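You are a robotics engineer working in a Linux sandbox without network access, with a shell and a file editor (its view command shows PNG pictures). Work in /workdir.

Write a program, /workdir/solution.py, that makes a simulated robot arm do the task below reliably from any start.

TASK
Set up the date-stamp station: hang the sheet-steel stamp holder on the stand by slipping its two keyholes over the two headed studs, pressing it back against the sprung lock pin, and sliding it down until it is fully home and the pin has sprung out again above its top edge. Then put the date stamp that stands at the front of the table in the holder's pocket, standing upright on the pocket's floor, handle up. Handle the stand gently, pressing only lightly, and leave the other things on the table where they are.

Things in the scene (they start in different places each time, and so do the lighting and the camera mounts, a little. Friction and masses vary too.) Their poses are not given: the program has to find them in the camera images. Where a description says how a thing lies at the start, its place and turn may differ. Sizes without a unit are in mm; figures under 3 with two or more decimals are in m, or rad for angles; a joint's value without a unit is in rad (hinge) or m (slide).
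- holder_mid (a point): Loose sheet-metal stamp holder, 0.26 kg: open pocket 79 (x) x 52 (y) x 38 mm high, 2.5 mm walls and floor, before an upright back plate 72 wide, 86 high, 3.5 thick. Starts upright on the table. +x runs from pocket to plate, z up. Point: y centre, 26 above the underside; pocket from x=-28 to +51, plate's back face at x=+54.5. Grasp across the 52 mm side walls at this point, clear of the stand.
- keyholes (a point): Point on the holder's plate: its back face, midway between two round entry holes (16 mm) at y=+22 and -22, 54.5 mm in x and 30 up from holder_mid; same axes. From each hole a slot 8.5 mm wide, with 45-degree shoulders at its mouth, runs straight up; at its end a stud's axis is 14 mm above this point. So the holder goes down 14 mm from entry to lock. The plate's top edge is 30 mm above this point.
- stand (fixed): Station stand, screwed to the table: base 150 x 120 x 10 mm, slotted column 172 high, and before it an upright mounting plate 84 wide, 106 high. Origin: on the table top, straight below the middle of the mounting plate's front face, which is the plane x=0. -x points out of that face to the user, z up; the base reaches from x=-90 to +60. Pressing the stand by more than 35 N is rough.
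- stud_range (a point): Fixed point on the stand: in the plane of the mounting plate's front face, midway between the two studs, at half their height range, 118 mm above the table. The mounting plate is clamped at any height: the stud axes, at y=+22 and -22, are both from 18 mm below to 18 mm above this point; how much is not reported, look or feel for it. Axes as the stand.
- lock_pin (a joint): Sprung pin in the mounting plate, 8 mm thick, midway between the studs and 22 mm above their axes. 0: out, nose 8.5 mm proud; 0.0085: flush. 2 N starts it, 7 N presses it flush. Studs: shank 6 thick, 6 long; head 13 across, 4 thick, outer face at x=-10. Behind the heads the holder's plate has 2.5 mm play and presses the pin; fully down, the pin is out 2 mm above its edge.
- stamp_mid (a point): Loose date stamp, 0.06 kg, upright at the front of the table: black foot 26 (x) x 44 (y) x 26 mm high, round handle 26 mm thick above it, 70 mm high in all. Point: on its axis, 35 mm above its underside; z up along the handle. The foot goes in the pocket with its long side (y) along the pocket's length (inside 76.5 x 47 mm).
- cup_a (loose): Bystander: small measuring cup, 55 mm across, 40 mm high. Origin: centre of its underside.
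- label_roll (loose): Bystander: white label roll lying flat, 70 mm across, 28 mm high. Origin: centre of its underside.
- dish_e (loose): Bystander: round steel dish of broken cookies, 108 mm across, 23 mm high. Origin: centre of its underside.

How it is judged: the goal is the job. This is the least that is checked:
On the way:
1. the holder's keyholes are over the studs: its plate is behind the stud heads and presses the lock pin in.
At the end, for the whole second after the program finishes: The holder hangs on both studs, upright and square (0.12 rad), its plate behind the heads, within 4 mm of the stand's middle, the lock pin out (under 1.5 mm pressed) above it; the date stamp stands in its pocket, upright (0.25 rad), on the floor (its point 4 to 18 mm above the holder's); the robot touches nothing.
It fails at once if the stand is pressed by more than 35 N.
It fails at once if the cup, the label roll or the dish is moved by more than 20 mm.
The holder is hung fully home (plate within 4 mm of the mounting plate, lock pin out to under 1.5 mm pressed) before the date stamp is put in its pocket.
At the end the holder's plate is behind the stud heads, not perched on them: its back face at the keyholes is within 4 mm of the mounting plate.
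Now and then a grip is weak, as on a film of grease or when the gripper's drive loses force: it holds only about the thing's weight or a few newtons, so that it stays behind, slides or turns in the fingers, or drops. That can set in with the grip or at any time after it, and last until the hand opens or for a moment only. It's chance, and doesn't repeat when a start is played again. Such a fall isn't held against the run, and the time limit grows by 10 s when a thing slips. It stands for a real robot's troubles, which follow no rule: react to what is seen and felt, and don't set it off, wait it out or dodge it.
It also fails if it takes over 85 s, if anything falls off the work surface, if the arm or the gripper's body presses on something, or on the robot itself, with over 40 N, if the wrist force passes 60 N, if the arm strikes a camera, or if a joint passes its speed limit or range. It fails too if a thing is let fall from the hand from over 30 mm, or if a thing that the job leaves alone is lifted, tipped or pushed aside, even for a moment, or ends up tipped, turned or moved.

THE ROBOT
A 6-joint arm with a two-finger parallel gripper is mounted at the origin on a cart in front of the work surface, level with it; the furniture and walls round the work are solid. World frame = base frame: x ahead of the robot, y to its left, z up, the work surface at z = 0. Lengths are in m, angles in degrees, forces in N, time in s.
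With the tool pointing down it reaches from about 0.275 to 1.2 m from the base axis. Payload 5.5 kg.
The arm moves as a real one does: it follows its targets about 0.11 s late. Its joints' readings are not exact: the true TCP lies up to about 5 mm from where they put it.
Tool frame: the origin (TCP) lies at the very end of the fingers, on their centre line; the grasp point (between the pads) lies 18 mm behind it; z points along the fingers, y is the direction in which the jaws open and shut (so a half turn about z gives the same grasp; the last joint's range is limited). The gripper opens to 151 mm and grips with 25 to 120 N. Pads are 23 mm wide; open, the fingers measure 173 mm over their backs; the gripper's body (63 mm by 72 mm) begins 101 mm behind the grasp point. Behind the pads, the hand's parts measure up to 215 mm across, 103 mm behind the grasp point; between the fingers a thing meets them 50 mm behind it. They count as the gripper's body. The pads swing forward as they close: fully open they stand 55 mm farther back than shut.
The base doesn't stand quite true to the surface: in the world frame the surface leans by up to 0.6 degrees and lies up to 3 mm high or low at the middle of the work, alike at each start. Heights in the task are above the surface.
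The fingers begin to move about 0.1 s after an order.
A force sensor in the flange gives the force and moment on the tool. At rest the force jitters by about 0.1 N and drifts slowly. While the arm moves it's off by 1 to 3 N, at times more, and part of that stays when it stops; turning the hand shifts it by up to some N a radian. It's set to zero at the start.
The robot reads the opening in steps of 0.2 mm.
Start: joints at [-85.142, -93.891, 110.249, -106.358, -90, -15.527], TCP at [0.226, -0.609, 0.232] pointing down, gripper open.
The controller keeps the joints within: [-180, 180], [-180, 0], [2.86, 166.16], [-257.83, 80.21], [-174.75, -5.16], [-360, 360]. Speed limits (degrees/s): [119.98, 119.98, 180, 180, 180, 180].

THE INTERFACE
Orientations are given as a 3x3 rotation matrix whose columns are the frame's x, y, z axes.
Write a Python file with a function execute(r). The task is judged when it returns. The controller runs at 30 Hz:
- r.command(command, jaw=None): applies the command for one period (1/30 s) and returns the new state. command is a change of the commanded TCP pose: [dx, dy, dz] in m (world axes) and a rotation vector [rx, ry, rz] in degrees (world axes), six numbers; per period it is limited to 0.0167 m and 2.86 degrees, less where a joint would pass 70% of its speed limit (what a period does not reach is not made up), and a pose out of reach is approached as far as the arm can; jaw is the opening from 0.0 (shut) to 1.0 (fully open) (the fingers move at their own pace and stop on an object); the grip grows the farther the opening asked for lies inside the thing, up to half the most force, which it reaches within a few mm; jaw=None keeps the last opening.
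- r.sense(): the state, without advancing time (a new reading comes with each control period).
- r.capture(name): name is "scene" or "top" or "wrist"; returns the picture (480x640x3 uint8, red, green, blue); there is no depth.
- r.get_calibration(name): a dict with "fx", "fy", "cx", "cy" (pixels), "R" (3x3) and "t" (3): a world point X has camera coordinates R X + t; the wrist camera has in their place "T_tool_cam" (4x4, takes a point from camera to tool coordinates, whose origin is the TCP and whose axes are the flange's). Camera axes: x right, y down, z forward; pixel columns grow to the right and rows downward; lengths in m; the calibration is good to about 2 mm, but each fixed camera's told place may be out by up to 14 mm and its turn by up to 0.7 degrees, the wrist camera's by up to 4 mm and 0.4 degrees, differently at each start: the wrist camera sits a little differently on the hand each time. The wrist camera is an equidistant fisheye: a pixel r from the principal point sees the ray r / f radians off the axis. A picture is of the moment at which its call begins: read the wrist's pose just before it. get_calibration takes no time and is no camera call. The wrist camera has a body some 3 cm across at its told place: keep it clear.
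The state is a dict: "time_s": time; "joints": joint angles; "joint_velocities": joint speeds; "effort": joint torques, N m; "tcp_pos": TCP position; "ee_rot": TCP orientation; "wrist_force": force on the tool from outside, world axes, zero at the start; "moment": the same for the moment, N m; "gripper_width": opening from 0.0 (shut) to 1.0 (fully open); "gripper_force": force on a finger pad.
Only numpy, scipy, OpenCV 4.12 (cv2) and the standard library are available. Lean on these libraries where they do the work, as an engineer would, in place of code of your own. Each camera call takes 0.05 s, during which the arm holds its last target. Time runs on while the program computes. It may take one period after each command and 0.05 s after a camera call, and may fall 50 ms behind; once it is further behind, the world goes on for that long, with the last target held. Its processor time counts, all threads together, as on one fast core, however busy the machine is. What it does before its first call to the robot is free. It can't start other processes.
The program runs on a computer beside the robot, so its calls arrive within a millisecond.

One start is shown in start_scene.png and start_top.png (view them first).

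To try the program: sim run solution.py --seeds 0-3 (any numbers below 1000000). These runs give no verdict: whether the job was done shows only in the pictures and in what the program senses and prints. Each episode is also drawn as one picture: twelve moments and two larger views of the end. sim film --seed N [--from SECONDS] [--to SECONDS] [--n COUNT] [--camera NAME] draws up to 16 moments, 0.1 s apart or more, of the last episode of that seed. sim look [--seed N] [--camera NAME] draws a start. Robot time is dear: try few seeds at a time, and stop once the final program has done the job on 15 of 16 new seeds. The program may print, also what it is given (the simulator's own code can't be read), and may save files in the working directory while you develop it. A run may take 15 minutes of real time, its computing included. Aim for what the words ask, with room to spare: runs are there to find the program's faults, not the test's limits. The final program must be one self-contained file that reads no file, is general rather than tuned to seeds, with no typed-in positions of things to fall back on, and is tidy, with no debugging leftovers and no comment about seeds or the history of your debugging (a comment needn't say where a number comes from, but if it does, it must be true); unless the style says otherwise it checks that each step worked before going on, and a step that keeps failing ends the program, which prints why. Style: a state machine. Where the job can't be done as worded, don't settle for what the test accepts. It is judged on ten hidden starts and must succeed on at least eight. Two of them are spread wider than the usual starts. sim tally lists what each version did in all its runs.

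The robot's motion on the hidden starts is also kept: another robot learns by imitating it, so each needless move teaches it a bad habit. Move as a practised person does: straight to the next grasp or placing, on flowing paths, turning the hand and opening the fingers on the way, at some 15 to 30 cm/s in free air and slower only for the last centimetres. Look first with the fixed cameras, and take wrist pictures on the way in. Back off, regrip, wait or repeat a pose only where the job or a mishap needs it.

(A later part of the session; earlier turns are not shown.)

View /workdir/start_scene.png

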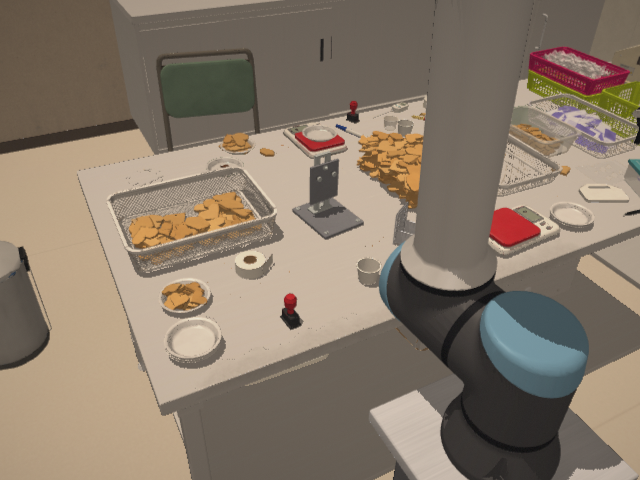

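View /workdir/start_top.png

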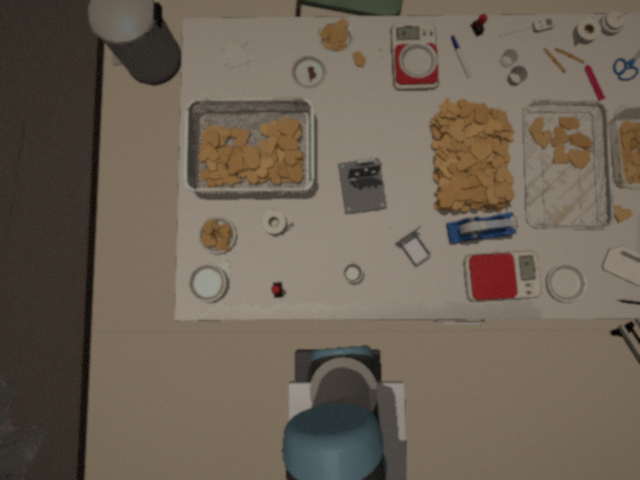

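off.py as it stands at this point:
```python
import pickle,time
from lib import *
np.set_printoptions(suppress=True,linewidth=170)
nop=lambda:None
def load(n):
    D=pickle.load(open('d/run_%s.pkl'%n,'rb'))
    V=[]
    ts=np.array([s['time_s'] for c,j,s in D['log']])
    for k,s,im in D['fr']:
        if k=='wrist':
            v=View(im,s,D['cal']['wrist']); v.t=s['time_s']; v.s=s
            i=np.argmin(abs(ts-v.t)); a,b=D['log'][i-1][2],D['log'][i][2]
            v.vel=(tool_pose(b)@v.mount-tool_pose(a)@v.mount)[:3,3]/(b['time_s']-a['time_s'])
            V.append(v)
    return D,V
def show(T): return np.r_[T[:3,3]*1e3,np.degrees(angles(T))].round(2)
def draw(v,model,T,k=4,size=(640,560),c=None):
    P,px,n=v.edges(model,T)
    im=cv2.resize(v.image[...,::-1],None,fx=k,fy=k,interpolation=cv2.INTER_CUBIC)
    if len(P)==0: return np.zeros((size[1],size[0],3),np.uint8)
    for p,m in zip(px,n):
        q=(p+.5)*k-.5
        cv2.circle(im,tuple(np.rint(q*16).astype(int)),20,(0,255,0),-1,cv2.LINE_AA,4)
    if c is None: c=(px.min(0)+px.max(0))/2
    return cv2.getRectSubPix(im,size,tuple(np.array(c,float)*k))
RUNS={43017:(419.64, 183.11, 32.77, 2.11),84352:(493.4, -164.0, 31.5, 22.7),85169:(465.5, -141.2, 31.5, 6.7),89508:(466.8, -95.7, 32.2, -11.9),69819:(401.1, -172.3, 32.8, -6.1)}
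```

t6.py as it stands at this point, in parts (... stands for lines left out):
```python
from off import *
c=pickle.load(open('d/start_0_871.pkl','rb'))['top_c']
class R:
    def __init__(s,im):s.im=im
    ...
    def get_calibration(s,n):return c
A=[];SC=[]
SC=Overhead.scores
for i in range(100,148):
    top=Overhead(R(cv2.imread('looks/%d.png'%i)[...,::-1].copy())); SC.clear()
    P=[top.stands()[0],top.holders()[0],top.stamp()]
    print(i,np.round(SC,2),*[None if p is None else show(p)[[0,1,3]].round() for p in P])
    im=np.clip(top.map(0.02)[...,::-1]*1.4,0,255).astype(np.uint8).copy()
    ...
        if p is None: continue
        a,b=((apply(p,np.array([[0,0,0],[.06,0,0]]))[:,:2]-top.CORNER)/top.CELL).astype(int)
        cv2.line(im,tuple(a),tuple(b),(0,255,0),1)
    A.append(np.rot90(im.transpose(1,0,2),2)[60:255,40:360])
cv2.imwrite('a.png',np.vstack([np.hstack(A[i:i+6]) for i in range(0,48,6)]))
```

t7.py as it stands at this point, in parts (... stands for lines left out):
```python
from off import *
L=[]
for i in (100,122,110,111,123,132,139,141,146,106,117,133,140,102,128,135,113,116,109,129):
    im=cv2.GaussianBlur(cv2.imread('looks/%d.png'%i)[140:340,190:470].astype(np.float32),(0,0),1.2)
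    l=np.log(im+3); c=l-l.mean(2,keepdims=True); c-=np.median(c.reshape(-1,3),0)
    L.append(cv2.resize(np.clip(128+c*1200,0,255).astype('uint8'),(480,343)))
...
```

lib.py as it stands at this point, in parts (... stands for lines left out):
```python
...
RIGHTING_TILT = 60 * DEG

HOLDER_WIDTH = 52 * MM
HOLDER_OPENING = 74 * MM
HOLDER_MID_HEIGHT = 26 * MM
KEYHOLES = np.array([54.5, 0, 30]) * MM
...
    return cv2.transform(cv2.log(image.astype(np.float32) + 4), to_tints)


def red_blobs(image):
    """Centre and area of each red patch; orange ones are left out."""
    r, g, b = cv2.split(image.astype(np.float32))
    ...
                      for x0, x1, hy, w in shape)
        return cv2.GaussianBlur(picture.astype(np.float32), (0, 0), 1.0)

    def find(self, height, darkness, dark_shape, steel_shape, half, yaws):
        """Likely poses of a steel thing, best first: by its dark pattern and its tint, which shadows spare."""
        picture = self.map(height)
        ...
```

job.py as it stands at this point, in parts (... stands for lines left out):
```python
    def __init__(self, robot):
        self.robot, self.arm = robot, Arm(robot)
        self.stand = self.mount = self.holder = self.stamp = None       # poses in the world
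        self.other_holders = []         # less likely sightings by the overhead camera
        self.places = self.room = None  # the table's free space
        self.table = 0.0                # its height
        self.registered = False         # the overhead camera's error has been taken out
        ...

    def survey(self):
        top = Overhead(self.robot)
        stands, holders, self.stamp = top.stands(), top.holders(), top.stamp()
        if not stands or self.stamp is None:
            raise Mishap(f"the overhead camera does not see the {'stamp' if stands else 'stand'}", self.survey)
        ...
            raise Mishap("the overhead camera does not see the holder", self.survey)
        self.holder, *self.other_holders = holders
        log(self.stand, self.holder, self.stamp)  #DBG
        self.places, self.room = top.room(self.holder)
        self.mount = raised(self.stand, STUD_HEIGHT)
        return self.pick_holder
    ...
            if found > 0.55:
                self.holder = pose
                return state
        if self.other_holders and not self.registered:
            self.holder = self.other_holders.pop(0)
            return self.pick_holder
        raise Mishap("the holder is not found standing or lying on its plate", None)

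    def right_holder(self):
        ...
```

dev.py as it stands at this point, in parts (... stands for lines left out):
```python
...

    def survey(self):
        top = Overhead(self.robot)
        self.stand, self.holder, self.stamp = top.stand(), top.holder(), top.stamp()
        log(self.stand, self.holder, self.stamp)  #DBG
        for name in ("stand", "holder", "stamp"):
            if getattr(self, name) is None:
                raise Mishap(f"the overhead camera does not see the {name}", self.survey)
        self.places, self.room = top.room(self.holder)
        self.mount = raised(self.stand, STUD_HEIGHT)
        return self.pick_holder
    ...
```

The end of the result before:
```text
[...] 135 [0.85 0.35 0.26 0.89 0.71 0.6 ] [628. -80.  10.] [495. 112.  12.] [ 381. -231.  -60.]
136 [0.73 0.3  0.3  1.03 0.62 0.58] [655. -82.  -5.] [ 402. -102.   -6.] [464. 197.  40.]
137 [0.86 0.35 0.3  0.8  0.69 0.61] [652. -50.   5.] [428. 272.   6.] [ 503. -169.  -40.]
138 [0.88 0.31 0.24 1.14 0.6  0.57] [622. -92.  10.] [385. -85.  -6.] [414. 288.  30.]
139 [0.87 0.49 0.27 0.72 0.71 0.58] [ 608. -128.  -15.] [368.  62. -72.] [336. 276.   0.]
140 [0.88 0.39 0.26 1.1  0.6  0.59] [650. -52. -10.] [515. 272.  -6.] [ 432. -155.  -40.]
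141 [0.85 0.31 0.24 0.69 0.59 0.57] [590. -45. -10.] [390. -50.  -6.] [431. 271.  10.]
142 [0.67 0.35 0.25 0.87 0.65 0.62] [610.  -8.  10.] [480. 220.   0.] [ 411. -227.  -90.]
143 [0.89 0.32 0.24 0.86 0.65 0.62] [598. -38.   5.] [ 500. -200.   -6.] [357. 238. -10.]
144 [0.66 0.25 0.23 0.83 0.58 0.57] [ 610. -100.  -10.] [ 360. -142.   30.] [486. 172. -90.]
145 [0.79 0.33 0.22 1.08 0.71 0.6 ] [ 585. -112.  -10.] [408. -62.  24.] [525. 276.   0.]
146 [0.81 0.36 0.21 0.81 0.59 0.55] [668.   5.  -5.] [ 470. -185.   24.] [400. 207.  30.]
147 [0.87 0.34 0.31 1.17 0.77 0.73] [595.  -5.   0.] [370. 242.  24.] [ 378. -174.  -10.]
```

```bash
cd /workdir; (for s in $(seq 148 195); do f=$(sim look --seed $s --camera top | sed 's/picture: //'); mv $f looks/$s.png; done); cat > t8.py <<'E'
from off import *
from multiprocessing import Pool
cv2.setNumThreads(1)
c=pickle.load(open('d/start_0_871.pkl','rb'))['top_c']
class R:
    def __init__(s,im):s.im=im
    def capture(s,n):return s.im
    def get_calibration(s,n):return c
def orient(ch,eps):
    gx,gy=cv2.Sobel(ch,-1,1,0,scale=1/8),cv2.Sobel(ch,-1,0,1,scale=1/8)
    gx,gy=np.atleast_3d(gx),np.atleast_3d(gy)
    e=(gx*gx+gy*gy).sum(2)
    return np.dstack([(gx*gx-gy*gy).sum(2),2*(gx*gy).sum(2)]).astype(np.float32),e
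yaws=np.arange(-72,73,6)*DEG
def one(i):
    self=Overhead(R(cv2.imread('looks/%d.png'%i)[...,::-1].copy()))
    half=.07;plate=(50,58,36,1)
    picture=self.map(.02)
    dark=cv2.morphologyEx(np.log(picture.mean(2)+5),cv2.MORPH_BLACKHAT,np.ones((9,9)))
    tint=tints(cv2.GaussianBlur(picture,(0,0),.8)); tint-=np.median(tint,(0,1))
    gaudy=cv2.dilate((norm(tint,axis=2)>.2).astype(np.float32),np.ones((5,5))); tint*=1-gaudy[...,None]
    n=int(half/self.CELL); w=(2*n+1,)*2
    spread=(cv2.blur(tint**2,w)-cv2.blur(tint,w)**2).sum(2)[n:-n,n:-n]; spread=np.sqrt(spread+.006**2)*w[0]**2
    clutter=cv2.blur(gaudy,(n,n))[n:-n,n:-n]
    O,e=orient(np.dstack([np.log(cv2.GaussianBlur(picture.mean(2),(0,0),.6)+5),3*cv2.GaussianBlur(tint,(0,0),.8)]),0)
    O=cv2.GaussianBlur(O,(0,0),.7)/(cv2.GaussianBlur(e,(0,0),.7)+.015**2)[...,None]*(1-gaudy[...,None])
    S=[]
    for y in yaws:
        p=cv2.matchTemplate(dark,self.template([(-30,53,28,1),(-24,48,22,-1),plate],half,y),cv2.TM_CCOEFF_NORMED)
        st=self.template([(-29,50,27,1),plate],half,y)
        t=np.hypot(*[cv2.matchTemplate(tint[...,k].copy(),st,cv2.TM_CCOEFF) for k in (0,1)])/(spread*st.std())
        To,Te=orient(self.template([(-28,52,26,1),(52,57,36,1)],half,y),0)
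        o=cv2.matchTemplate(O,To,cv2.TM_CCORR)/Te.sum()
        S.append([p,t,o])
    return np.array(S,np.float16),clutter
if __name__=='__main__':
    res=Pool(4).map(one,range(100,196)); pickle.dump(res,open('/tmp/sc.pkl','wb'))
E
python3 t8.py; cat > t9.py <<'E'
from t8 import *
res=pickle.load(open('/tmp/sc.pkl','rb'))
def pick(S,cl,w,m=0):
    s=np.tensordot(S.astype(np.float32),np.float32(w),(1,0)); 
    return s-m*s.mean(0)-3*cl
GT=[];A=[]
for i,(S,cl) in enumerate(res):
    s=pick(S,cl,(1,1,2)); k,v,u=np.unravel_index(s.argmax(),s.shape); GT.append((k,v,u))
    top=Overhead(R(cv2.imread('looks/%d.png'%(i+100))[...,::-1].copy()))
    im=np.clip(top.map(0.02)[...,::-1]*1.4,0,255).astype(np.uint8).copy()
    cv2.line(im,(int(u+28),int(v+28)),(int(u+28+24*np.cos(yaws[k])),int(v+28+24*np.sin(yaws[k]))),(0,255,0),1)
    A.append(np.rot90(im.transpose(1,0,2),2)[100:250,60:340][:,:])
cv2.imwrite('a.png',cv2.resize(np.vstack([np.hstack(A[i:i+8]) for i in range(0,96,8)]),None,fx=.88,fy=.88))
for w in [(1,1,0),(0,0,1),(1,1,2),(1,1,3),(1,1,4),(.5,1,2),(1,.5,2),(0,1,2),(.5,.5,2),(.5,1,3)]:
    M=[];Tv=[]
    for (S,cl),(k,v,u) in zip(res,GT):
        s=pick(S,cl,w).max(0)/sum(w); t=s[max(v-4,0):v+5,max(u-4,0):u+5].max(); cv2.circle(s,(int(u),int(v)),20,0,-1); M.append(t-s.max());Tv.append(t)
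    o=np.argsort(M)[:6]; print(w,[(int(i+100),round(float(M[i]),2)) for i in o],min(Tv))
E
python3 t9.py
```

View /workdir/a.png

```text
(1, 1, 0) [(133, -0.06), (155, 0.02), (105, 0.03), (139, 0.05), (171, 0.06), (114, 0.08)] 0.44140625
(0, 0, 1) [(183, 0.05), (139, 0.06), (141, 0.08), (151, 0.12), (156, 0.13), (100, 0.13)] 0.57177734
(1, 1, 2) [(139, 0.12), (141, 0.18), (164, 0.2), (171, 0.2), (162, 0.21), (133, 0.21)] 0.5377197
(1, 1, 3) [(139, 0.13), (141, 0.19), (162, 0.2), (164, 0.2), (132, 0.21), (174, 0.22)] 0.5425781
(1, 1, 4) [(139, 0.13), (141, 0.18), (162, 0.19), (132, 0.2), (164, 0.21), (151, 0.21)] 0.5497233
(0.5, 1, 2) [(139, 0.1), (171, 0.15), (114, 0.16), (164, 0.17), (174, 0.17), (133, 0.18)] 0.55814034
(1, 0.5, 2) [(139, 0.11), (141, 0.16), (162, 0.19), (164, 0.19), (177, 0.21), (123, 0.21)] 0.52197266
(0, 1, 2) [(114, 0.06), (139, 0.08), (171, 0.08), (160, 0.08), (174, 0.1), (130, 0.11)] 0.50752765
(0.5, 0.5, 2) [(139, 0.13), (141, 0.18), (162, 0.19), (132, 0.2), (164, 0.21), (151, 0.21)] 0.5497233
(0.5, 1, 3) [(139, 0.12), (174, 0.17), (171, 0.18), (164, 0.18), (114, 0.18), (132, 0.19)] 0.5645616
```

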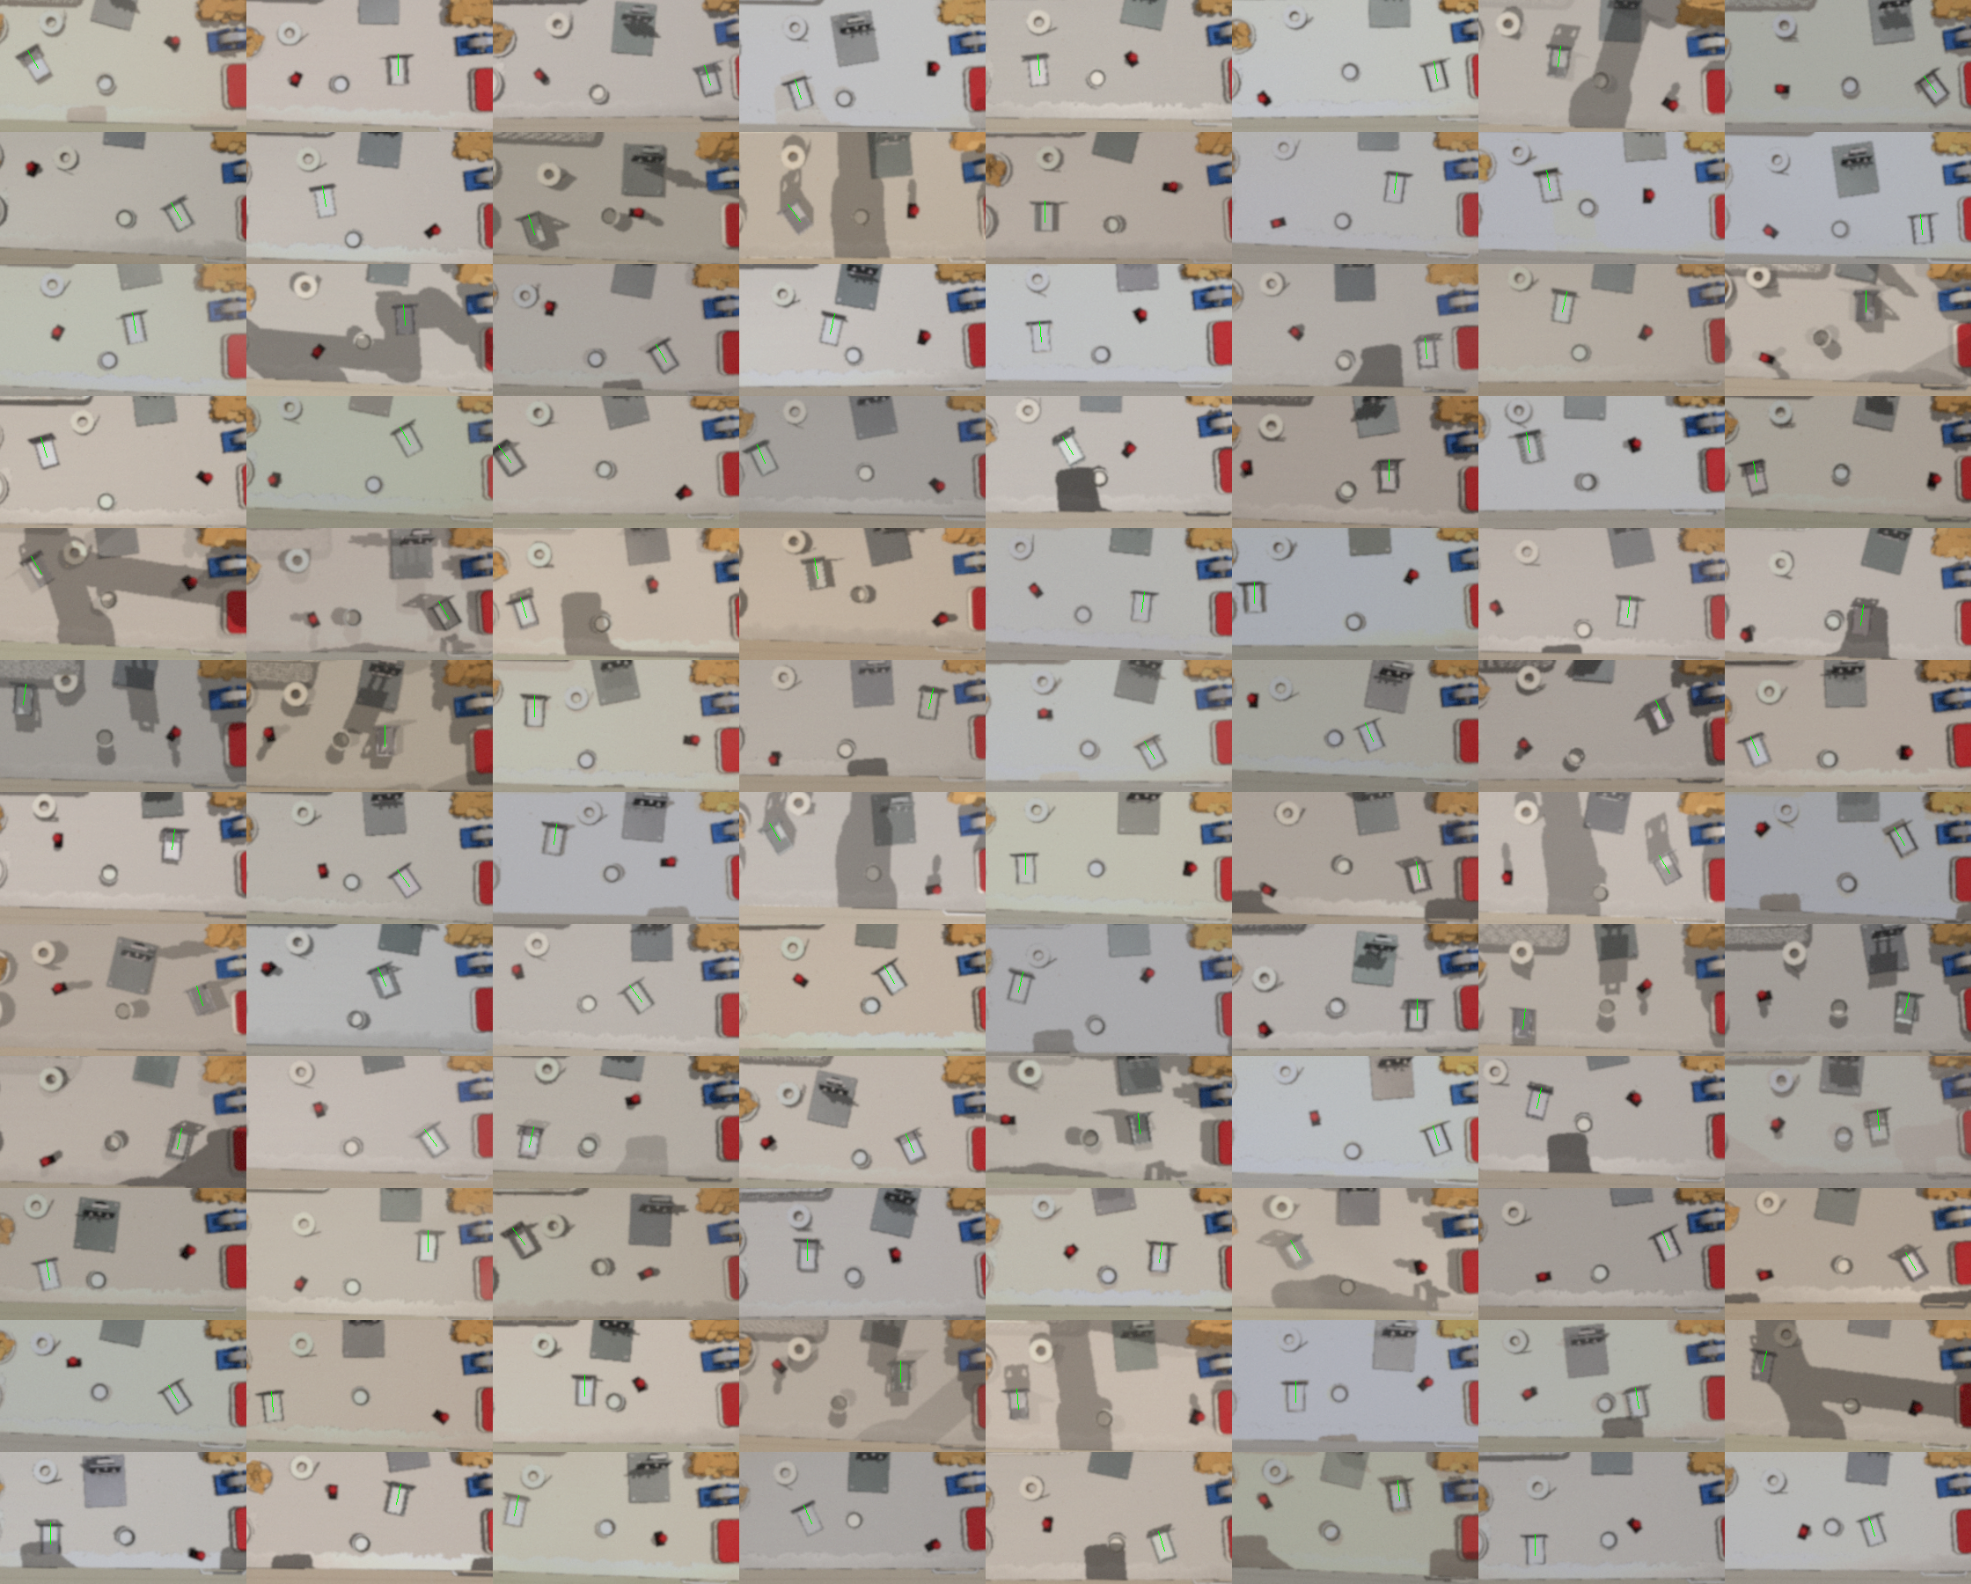

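```bash
cd /workdir; python3 - <<'E'
s=open('lib.py').read()
def rep(a,b):
    global s
    assert a in s,a
    s=s.replace(a,b)
a=s.index("    def find(self");b=s.index("    def room(")
s=s[:a]+'''    def find(self, height, darkness, dark_shape, shape, half, yaws):
        """Pose of a steel thing by three cues: its dark pattern, its tint and its straight outline."""
        picture = self.map(height)
        gray, tint = picture.mean(2), tints(cv2.GaussianBlur(picture, (0, 0), 0.8))
        tint -= np.median(tint, (0, 1))
        plain = cv2.erode((norm(tint, axis=2) < 0.2).astype(np.float32), np.ones((5, 5)))[..., None]
        tint *= plain
        dark = darkness(gray)
        grain, energy = edge_grain(cv2.GaussianBlur(np.dstack([np.log(gray + 5), 3 * tint]), (0, 0), 0.7))
        grain = plain * cv2.GaussianBlur(grain, (0, 0), 0.7) / (cv2.GaussianBlur(energy, (0, 0), 0.7) + 2e-4)[..., None]
        n = int(half / self.CELL)
        window = (2 * n + 1, 2 * n + 1)
        variance = (cv2.blur(tint ** 2, window) - cv2.blur(tint, window) ** 2).sum(2)[n:-n, n:-n]
        spread = np.sqrt(variance + 0.006 ** 2) * window[0] ** 2
        clutter = 1 - cv2.blur(plain, (n, n))[n:-n, n:-n]
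        found = []
        for yaw in yaws * DEG:
            body = self.template(shape, half, yaw)
            body_grain, body_energy = edge_grain(body[..., None])
            pattern = cv2.matchTemplate(dark, self.template(dark_shape, half, yaw), cv2.TM_CCOEFF_NORMED)
            colour = np.hypot(*[cv2.matchTemplate(channel, body, cv2.TM_CCOEFF) for channel in cv2.split(tint)])
            edges = cv2.matchTemplate(grain, body_grain, cv2.TM_CCORR) / body_energy.sum()
            _, score, _, at = cv2.minMaxLoc((pattern + colour / (spread * body.std()) + 3 * edges) / 5 - 0.6 * clutter)
            found.append((score, yaw, at))
        score, yaw, at = max(found)
        self.scores.append(score)  #DBG
        return frame(np.r_[self.CORNER + (np.array(at) + n) * self.CELL, 0], yaw) if score > 0.35 else None

    def stand(self):
        base, plate = (-90, 60, 60, 1), (0, 25, 42, 0.7)
        return self.find(10 * MM, np.negative, [base, plate], [base], 110 * MM, np.arange(-36, 37, 6))

    def holder(self):
        def lines(gray):
            return cv2.morphologyEx(np.log(gray + 5), cv2.MORPH_BLACKHAT, np.ones((9, 9)))

        plate = (51, 57, 36, 1)
        pose = self.find(20 * MM, lines, [(-30, 53, 28, 1), (-24, 48, 22, -1), plate], [(-28, 51, 26, 1), plate],
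                         70 * MM, np.arange(-70, 71, 7))
        return None if pose is None else raised(pose, HOLDER_MID_HEIGHT)

'''+s[b:]
rep('''def red_blobs(''','''def edge_grain(channels):
    """Direction of the edges in any channel, as vectors at twice their angle, and their energy."""
    gx, gy = (np.atleast_3d(cv2.Sobel(channels, -1, *order, scale=1 / 8)) for order in ((1, 0), (0, 1)))
    return np.dstack([(gx * gx - gy * gy).sum(2), 2 * (gx * gy).sum(2)]), (gx * gx + gy * gy).sum(2)


def red_blobs(''')
rep("HOLDER_OPENING = 74","HOLDER_OPENING = 66")
open('lib.py','w').write(s)
s=open('job.py').read()
a=s.index("        stands, holders, self.stamp");b=s.index("        self.places, self.room = top")
s=s[:a]+'''        self.stand, self.holder, self.stamp = top.stand(), top.holder(), top.stamp()
        log(self.stand, self.holder, self.stamp)  #DBG
        for name, pose in (("stand", self.stand), ("holder", self.holder), ("stamp", self.stamp)):
            if pose is None:
                raise Mishap(f"the overhead camera does not see the {name}", self.survey)
'''+s[b:]
rep('''        if self.other_holders and not self.registered:
            self.holder = self.other_holders.pop(0)
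            return self.pick_holder
''','')
rep("        self.other_holders = []         # less likely sightings by the overhead camera\n","")
open('job.py','w').write(s)
s=open('t6.py').read()
s=s.replace("P=[top.stands()[0],top.holders()[0],","P=[top.stand(),top.holder(),").replace("range(100,148)","range(100,196)").replace("range(0,48,6)","range(0,96,8)").replace("A[i:i+6]","A[i:i+8]").replace("[60:255,40:360]","[60:245,50:350][::1,::1]").replace("cv2.imwrite('a.png',np.vstack([np.hstack(A[i:i+8]) for i in range(0,96,8)]))","cv2.imwrite('a.png',cv2.resize(np.vstack([np.hstack(A[i:i+8]) for i in range(0,96,8)]),None,fx=.83,fy=.83))")
open('t6.py','w').write(s)
E
(OMP_NUM_THREADS=1 python3 t6.py > t6.txt; sort -t'[' -k2 t6.txt | head -4; grep None t6.txt) &
cat lib.py job.py wrap.py > dev.py; sim run dev.py --seeds 111,123,139,141,182,183 > o.txt; cat o.txt; wait
```

View /workdir/a.png

```text
103 [0.72 0.73] [545.  12.  12.] [358. 162.  21.] [ 446. -208.  -10.]
100 [0.73 0.68] [650.   5. -12.] [445. 230.  35.] [ 520. -153.   60.]
193 [0.73 0.71] [632.  12. -12.] [ 500. -138.    7.] [500. 245.  30.]
132 [0.76 0.58] [648.  12.   6.] [508. 220.  35.] [ 483. -200.   40.]
seed 111: ran (20.83 s, 0.67 s of it while the program computed)
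  peaks (forces smoothed over 0.04 s; joint_speed as a share of its limit): {'wrist_N': 10.99, 'joint_speed': 0.32}
  printed:
    == 0.0 survey
    [642.5, -95.0, 0.0, 6.0, 0.0, 0.0] [430.0, 162.5, 26.0, 35.0, 0.0, 0.0] [453.7, -154.6, 0.0, -10.0, 0.0, 0.0]
    == 0.0 pick_holder
    h0 0.8 [424.2, 170.9, 29.1, 35.8, 0.5, -0.3] 0.99
    h1 [425.2, 171.2, 29.3, 35.8, 0.5, -0.4] 0.94
    == 5.48 carry_holder
    grip [0.7, -0.9, -0.1, 0.6, 0.1, 0.1] 0.91
    == 7.37 line_up
    m0 0.57 [641.2, -85.0, 3.1, 6.0, 0.0, 0.0] 0.84 [642.3, -85.0, 136.7, 4.7, 0.4, -0.3] 0.93
    m [642.4, -84.9, 136.0, 4.6, 0.5, -0.4] 0.95
    grip [-0.0, 0.0, -0.0, -0.0, 0.0, 0.0] 0.84
    m [642.3, -84.9, 136.6, 4.6, 0.3, -0.4] 0.93
    == 8.82 press
    pressed [0.17, 0.04, -0.31] [-13.1, -0.12, 1.84]
    == 10.08 slide
    slid [-0.29, -0.27, -14.37] [-0.99, 0.29, 3.86]
    == 12.15 let_go_of_holder
    hung [-2.3, -0.1, -12.7, 0.2, -2.3, -0.3] 0.7 1.5
    == 12.83 pick_stamp
    stamp [447.9, -146.2, 3.1, -10.0, 0.0, 0.0] [454.6, -148.6, 3.1, -10.0, 0.0, 0.0] 0.72 [454.5, -149.6, 3.1, 2.0, 0.0, 0.0]
    foot [454.6, -148.7, 3.2, -2.9, -0.1, -0.8]
    == 15.38 place_stamp
    depth -15.82 -15.76
    floor 1.0 -2.03 [-1.09, 0.07, 7.6]
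    == 18.52 let_go_of_stamp
    knob [0.01, -0.41, -0.0]
    Done: the holder is locked on the stand and the stamp stands in its pocket.
    d/run_87950.pkl
seed 123: ran (18.43 s, 0.62 s of it while the program computed)
  peaks (forces smoothed over 0.04 s; joint_speed as a share of its limit): {'wrist_N': 7.27, 'joint_speed': 0.31}
  printed:
    == 0.0 survey
    [717.5, -45.0, 0.0, -12.0, 0.0, 0.0] [535.0, -65.0, 26.0, 0.0, 0.0, 0.0] [387.2, 216.8, 0.0, 70.0, 0.0, 0.0]
    == 0.0 pick_holder
    h0 0.83 [523.2, -77.3, 30.9, -0.3, 0.6, -0.5] 0.96
    h1 [523.8, -77.6, 30.9, -0.2, 0.2, -0.8] 0.82
    == 4.8 carry_holder
    grip [0.1, 0.2, -0.0, 0.0, 0.3, 0.2] 0.89
    == 5.82 line_up
    m0 0.7 [722.3, -62.6, 4.9, -8.0, 0.0, 0.0] 0.77 [710.3, -60.2, 104.6, -9.3, 0.3, -0.5] 0.98
    m [710.5, -60.1, 105.0, -9.2, 0.1, -0.5] 0.95
    grip [-1.3, 0.1, 0.0, -0.1, -2.5, 0.2] 0.68
    m [710.2, -60.0, 105.3, -9.2, 0.2, -0.5] 0.89
    == 7.27 press
    pressed [-11.39, 0.03, -0.47] [-3.17, -0.47, 1.63]
    press: the keyholes did not pass over the stud heads; going on with inspect_grip.
    == 7.5 inspect_grip
    == 8.2 carry_holder
    grip [-0.1, 0.2, 1.2, 0.2, -0.1, -0.4] 0.7
    == 8.85 line_up
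    m0 0.64 [692.5, -58.1, 4.9, -9.3, 0.0, 0.0] 0.22 [703.5, -51.3, 116.2, -9.7, -1.7, -1.1] 0.29
    line_up: the studs are not seen; going on with inspect_grip.
    == 9.1 inspect_grip
    == 9.2 carry_holder
    grip [0.0, -0.0, -0.0, 0.2, -0.1, -0.1] 0.75
    == 9.85 line_up
    m0 0.68 [699.5, -59.3, 4.9, -9.3, 0.0, 0.0] 0.7 [710.6, -60.2, 105.1, -9.3, 0.1, -0.5] 0.88
    m [710.4, -60.1, 105.4, -9.2, 0.1, -0.6] 0.92
    grip [0.0, 0.0, 0.0, -0.1, 0.0, -0.0] 0.74
    m [710.4, -59.9, 105.7, -9.3, 0.3, -0.5] 0.82
    == 11.3 press
    pressed [-12.93, 0.06, -0.55] [-6.08, -0.53, 1.61]
    press: the keyholes did not pass over the stud heads; going on with inspect_grip.
    == 11.43 inspect_grip
    == 12.13 carry_holder
    grip [-0.0, 0.0, 0.1, -0.1, 0.1, 0.1] 0.67
    == 12.78 line_up
    m0 0.63 [691.8, -58.7, 4.9, -9.3, 0.0, 0.0] 0.22 [705.0, -53.2, 110.7, -10.2, -1.3, -0.9] 0.27
    line_up: the studs are not seen; going on with inspect_grip.
    == 13.03 inspect_grip
    == 13.13 carry_holder
    grip [0.0, -0.1, -0.2, 0.0, 0.0, 0.3] 0.76
    == 13.78 line_up
    m0 0.68 [697.9, -59.8, 4.9, -9.3, 0.0, 0.0] 0.64 [710.5, -60.1, 105.1, -9.2, 0.0, -0.5] 0.91
    m [710.4, -60.1, 105.4, -9.2, 0.1, -0.6] 0.92
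    grip [-0.0, 0.1, 0.1, 0.1, -0.1, -0.4] 0.74
    m [710.4, -60.0, 105.7, -9.2, 0.4, -0.3] 0.83
    == 15.23 press
    pressed [-11.93, 0.1, 1.42] [-3.18, 0.51, 0.06]
    press: the keyholes did not pass over the stud heads; going on with inspect_grip.
    == 15.43 inspect_grip
    == 16.13 carry_holder
    grip [-0.0, -0.0, 0.0, -0.2, 0.0, 0.0] 0.67
    == 16.78 line_up
    m0 0.63 [690.9, -58.5, 4.9, -9.2, 0.0, 0.0] 0.21 [697.9, -64.3, 123.0, -9.6, 0.5, -0.9] 0.22
    line_up: the studs are not seen; going on with inspect_grip.
    == 17.03 inspect_grip
    Stopped: carry_holder was tried 6 times; last trouble: the studs are not seen.
    d/run_62388.pkl
seed 139: ran (21.29 s, 0.66 s of it while the program computed)
  peaks (forces smoothed over 0.04 s; joint_speed as a share of its limit): {'wrist_N': 12.89, 'joint_speed': 0.35}
  printed:
    == 0.0 survey
    [672.5, -137.5, 0.0, -12.0, 0.0, 0.0] [425.0, -67.5, 26.0, -7.0, 0.0, 0.0] [378.4, 257.3, 0.0, 10.0, 0.0, 0.0]
    == 0.0 pick_holder
    h0 0.84 [413.5, -63.4, 31.2, -2.8, 0.5, -0.6] 0.97
    h1 [413.8, -63.3, 31.6, -2.7, 0.4, -0.9] 0.97
    == 4.68 carry_holder
    grip [0.4, 0.3, -0.4, 0.0, 0.2, -0.0] 0.91
    == 6.02 line_up
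    m0 0.67 [666.1, -133.5, 5.2, -12.0, 0.0, 0.0] 0.79 [666.3, -131.1, 136.1, -12.5, 0.7, -0.8] 0.89
    m [666.3, -130.9, 136.1, -12.5, 0.5, -0.8] 0.93
    grip [0.1, 0.1, 0.4, 0.1, -0.1, -0.2] 0.8
    m [666.2, -130.7, 136.6, -12.6, 0.4, -0.8] 0.86
    == 7.48 press
    pressed [0.33, 0.04, -0.42] [-15.34, -1.08, 3.44]
    == 8.81 slide
    slid [-0.05, -0.15, -13.73] [-1.46, 0.5, 3.68]
    == 10.68 let_go_of_holder
    hung [-1.2, -0.4, -13.4, 0.2, -1.2, -0.0] 0.73 3.12
    == 11.36 pick_stamp
    stamp [366.9, 261.4, 5.2, 10.0, 0.0, 0.0] [374.5, 267.0, 5.2, 10.0, 0.0, 0.0] 0.62 [375.5, 267.2, 5.2, 10.0, 0.0, 0.0]
    foot [374.1, 266.6, 4.9, 15.2, 0.0, 0.2]
    == 14.98 place_stamp
    depth -14.5 -14.16
    floor 1.0 0.35 [-2.15, 0.32, 6.78]
    == 18.98 let_go_of_stamp
    knob [-0.6, 0.45, 0.0]
    Done: the holder is locked on the stand and the stamp stands in its pocket.
    d/run_45258.pkl
seed 141: ran (20.39 s, 0.69 s of it while the program computed)
  peaks (forces smoothed over 0.04 s; joint_speed as a share of its limit): {'wrist_N': 10.77, 'joint_speed': 0.37}
  printed:
    == 0.0 survey
    [637.5, -82.5, 0.0, -12.0, 0.0, 0.0] [435.0, -95.0, 26.0, 0.0, 0.0, 0.0] [465.9, 233.1, 0.0, 10.0, 0.0, 0.0]
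    == 0.0 pick_holder
    h0 0.76 [439.7, -93.8, 31.7, 0.4, -1.9, -0.4] 0.85
    h1 [440.2, -94.4, 32.8, 0.8, -1.7, -0.4] 0.72
    == 4.61 carry_holder
    grip [2.6, -1.2, -1.0, 0.5, 2.6, -0.3] 0.85
    == 5.72 line_up
    m0 0.63 [640.4, -79.3, 5.7, -8.0, 0.0, 0.0] 0.85 [645.4, -79.1, 129.5, -9.5, 0.8, -0.5] 0.95
    m [645.4, -78.6, 130.1, -9.4, 0.6, -0.5] 0.95
    grip [0.0, -0.0, -0.2, -0.0, 0.1, 0.1] 0.87
    m [645.3, -78.5, 130.5, -9.5, 0.6, -0.5] 0.89
    == 7.18 press
    pressed [0.08, 0.05, -0.39] [-12.85, 0.09, 2.06]
    == 8.44 slide
    slid [-0.39, 0.05, -14.61] [-1.02, 0.04, 3.64]
    == 10.61 let_go_of_holder
    hung [-1.1, 0.4, -12.9, 0.1, -1.3, -0.3] 0.72 1.99
    == 11.29 pick_stamp
    stamp [470.6, 234.4, 5.7, 10.0, 0.0, 0.0] [473.8, 239.1, 5.7, 10.0, 0.0, 0.0] 0.65 [474.8, 238.2, 5.7, 10.0, 0.0, 0.0]
    foot [473.2, 239.0, 4.8, 12.8, 0.3, 0.1]
    == 14.41 place_stamp
    depth -13.37 -7.31
    floor 1.0 6.83 [-1.61, 0.73, 5.82]
    == 18.08 let_go_of_stamp
    knob [-0.75, -0.79, -0.0]
    Done: the holder is locked on the stand and the stamp stands in its pocket.
    d/run_37407.pkl
seed 182: ran (21.25 s, 0.58 s of it while the program computed)
  peaks (forces smoothed over 0.04 s; joint_speed as a share of its limit): {'wrist_N': 11.79, 'joint_speed': 0.44}
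  printed:
    == 0.0 survey
    [650.0, -17.5, 0.0, -6.0, 0.0, 0.0] [452.5, 62.5, 26.0, 0.0, 0.0, 0.0] [487.9, -93.2, 0.0, 40.0, 0.0, 0.0]
    == 0.0 pick_holder
    h0 0.82 [461.1, 55.9, 18.6, -1.5, 0.6, -0.4] 0.88
    h1 [461.0, 51.7, 28.6, -1.6, 0.4, -0.8] 0.89
    == 5.07 carry_holder
    grip [0.6, -2.0, 0.7, 0.0, 2.3, 0.1] 0.97
    == 6.25 line_up
    m0 0.63 [682.5, -40.7, -7.4, -6.0, 0.0, 0.0] 0.51 [667.0, -37.0, 100.8, -6.1, -1.1, -0.7] 0.29
    line_up: the studs are not seen; going on with inspect_grip.
    == 6.5 inspect_grip
    == 6.6 carry_holder
    grip [-0.0, -0.0, 0.0, -0.0, 0.0, -0.0] 0.97
    == 7.25 line_up
    m0 0.53 [662.5, -32.5, -7.4, -6.0, 0.0, 0.0] 0.9 [657.0, -33.4, 110.2, -6.1, 0.2, -0.6] 0.96
    m [657.3, -33.5, 110.0, -6.1, 0.3, -0.6] 0.96
    grip [0.0, 0.0, -0.0, 0.0, -0.0, 0.0] 0.96
    m [657.8, -33.5, 109.4, -6.2, -0.0, -0.8] 0.85
    == 8.7 press
    pressed [-0.81, 0.05, -0.45] [-13.49, -0.67, 2.79]
    == 9.83 slide
    slid [-1.26, -0.17, -14.01] [-1.98, 0.05, 5.22]
    == 11.77 let_go_of_holder
    hung [-3.1, -0.2, -12.4, 0.1, -1.8, 0.0] 0.67 4.81
    == 12.45 pick_stamp
    stamp [496.4, -99.8, -7.4, 40.0, 0.0, 0.0] [492.8, -113.9, -7.4, 40.0, 0.0, 0.0] 0.71 [492.1, -116.5, -7.4, 40.0, 0.0, 0.0]
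    foot [491.6, -116.3, -7.5, 35.9, 0.0, -0.1]
    == 15.2 place_stamp
    depth -16.76 -16.53
    floor 0.0 -6.51 [0.37, 0.49, -0.31]
    == 18.93 let_go_of_stamp
    knob [2.08, -2.98, 0.0]
    Done: the holder is locked on the stand and the stamp stands in its pocket.
    d/run_66176.pkl
seed 183: ran (20.09 s, 0.69 s of it while the program computed)
  peaks (forces smoothed over 0.04 s; joint_speed as a share of its limit): {'wrist_N': 11.61, 'joint_speed': 0.38}
  printed:
    == 0.0 survey
    [710.0, -82.5, 0.0, -12.0, 0.0, 0.0] [515.0, -127.5, 26.0, 7.0, 0.0, 0.0] [543.7, 224.7, 0.0, 50.0, 0.0, 0.0]
    == 0.0 pick_holder
    h0 0.65 [492.0, -126.8, 29.5, 4.2, 0.8, -0.5] 0.94
    h1 [492.4, -127.1, 30.0, 4.3, 0.5, -0.6] 0.97
    == 4.64 carry_holder
    grip [0.9, 1.6, -0.6, -0.2, 0.3, -0.0] 0.92
    == 5.82 line_up
    m0 0.6 [692.8, -81.5, 3.5, -12.0, 0.0, 0.0] 0.86 [694.0, -79.7, 122.7, -12.2, 0.5, -0.7] 0.95
    m [694.5, -79.5, 122.7, -12.1, 0.5, -0.6] 0.92
    grip [0.1, 0.1, 0.2, -0.0, -0.1, -0.1] 0.82
    m [694.4, -79.4, 123.2, -12.2, 0.4, -0.6] 0.93
    == 7.28 press
    pressed [0.13, 0.05, -0.44] [-13.11, -0.2, 1.81]
    == 8.57 slide
    slid [-0.33, -0.01, -14.32] [-0.48, 0.34, 3.66]
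    == 10.64 let_go_of_holder
    hung [-0.9, 0.1, -13.0, 0.0, -0.7, -0.2] 0.68 1.57
    == 11.32 pick_stamp
    stamp [520.7, 225.4, 3.5, 50.0, 0.0, 0.0] [526.6, 224.8, 3.5, 50.0, 0.0, 0.0] 0.6 [527.9, 224.7, 3.5, 50.0, 0.0, 0.0]
    foot [526.4, 224.5, 3.3, 46.4, 0.1, 0.2]
    == 14.34 place_stamp
    depth -12.51 -12.45
    floor 1.0 0.58 [-1.38, 0.28, 6.06]
    == 17.77 let_go_of_stamp
    knob [0.44, 1.93, 0.0]
    Done: the holder is locked on the stand and the stamp stands in its pocket.
    d/run_54868.pkl
seed 111 drawn, picture: /workdir/pics/film_24_111.png
seed 123 drawn, picture: /workdir/pics/film_24_123.png
seed 139 drawn, picture: /workdir/pics/film_24_139.png
seed 141 drawn, picture: /workdir/pics/film_24_141.png
seed 182 drawn, picture: /workdir/pics/film_24_182.png
seed 183 drawn, picture: /workdir/pics/film_24_183.png
6 run
```

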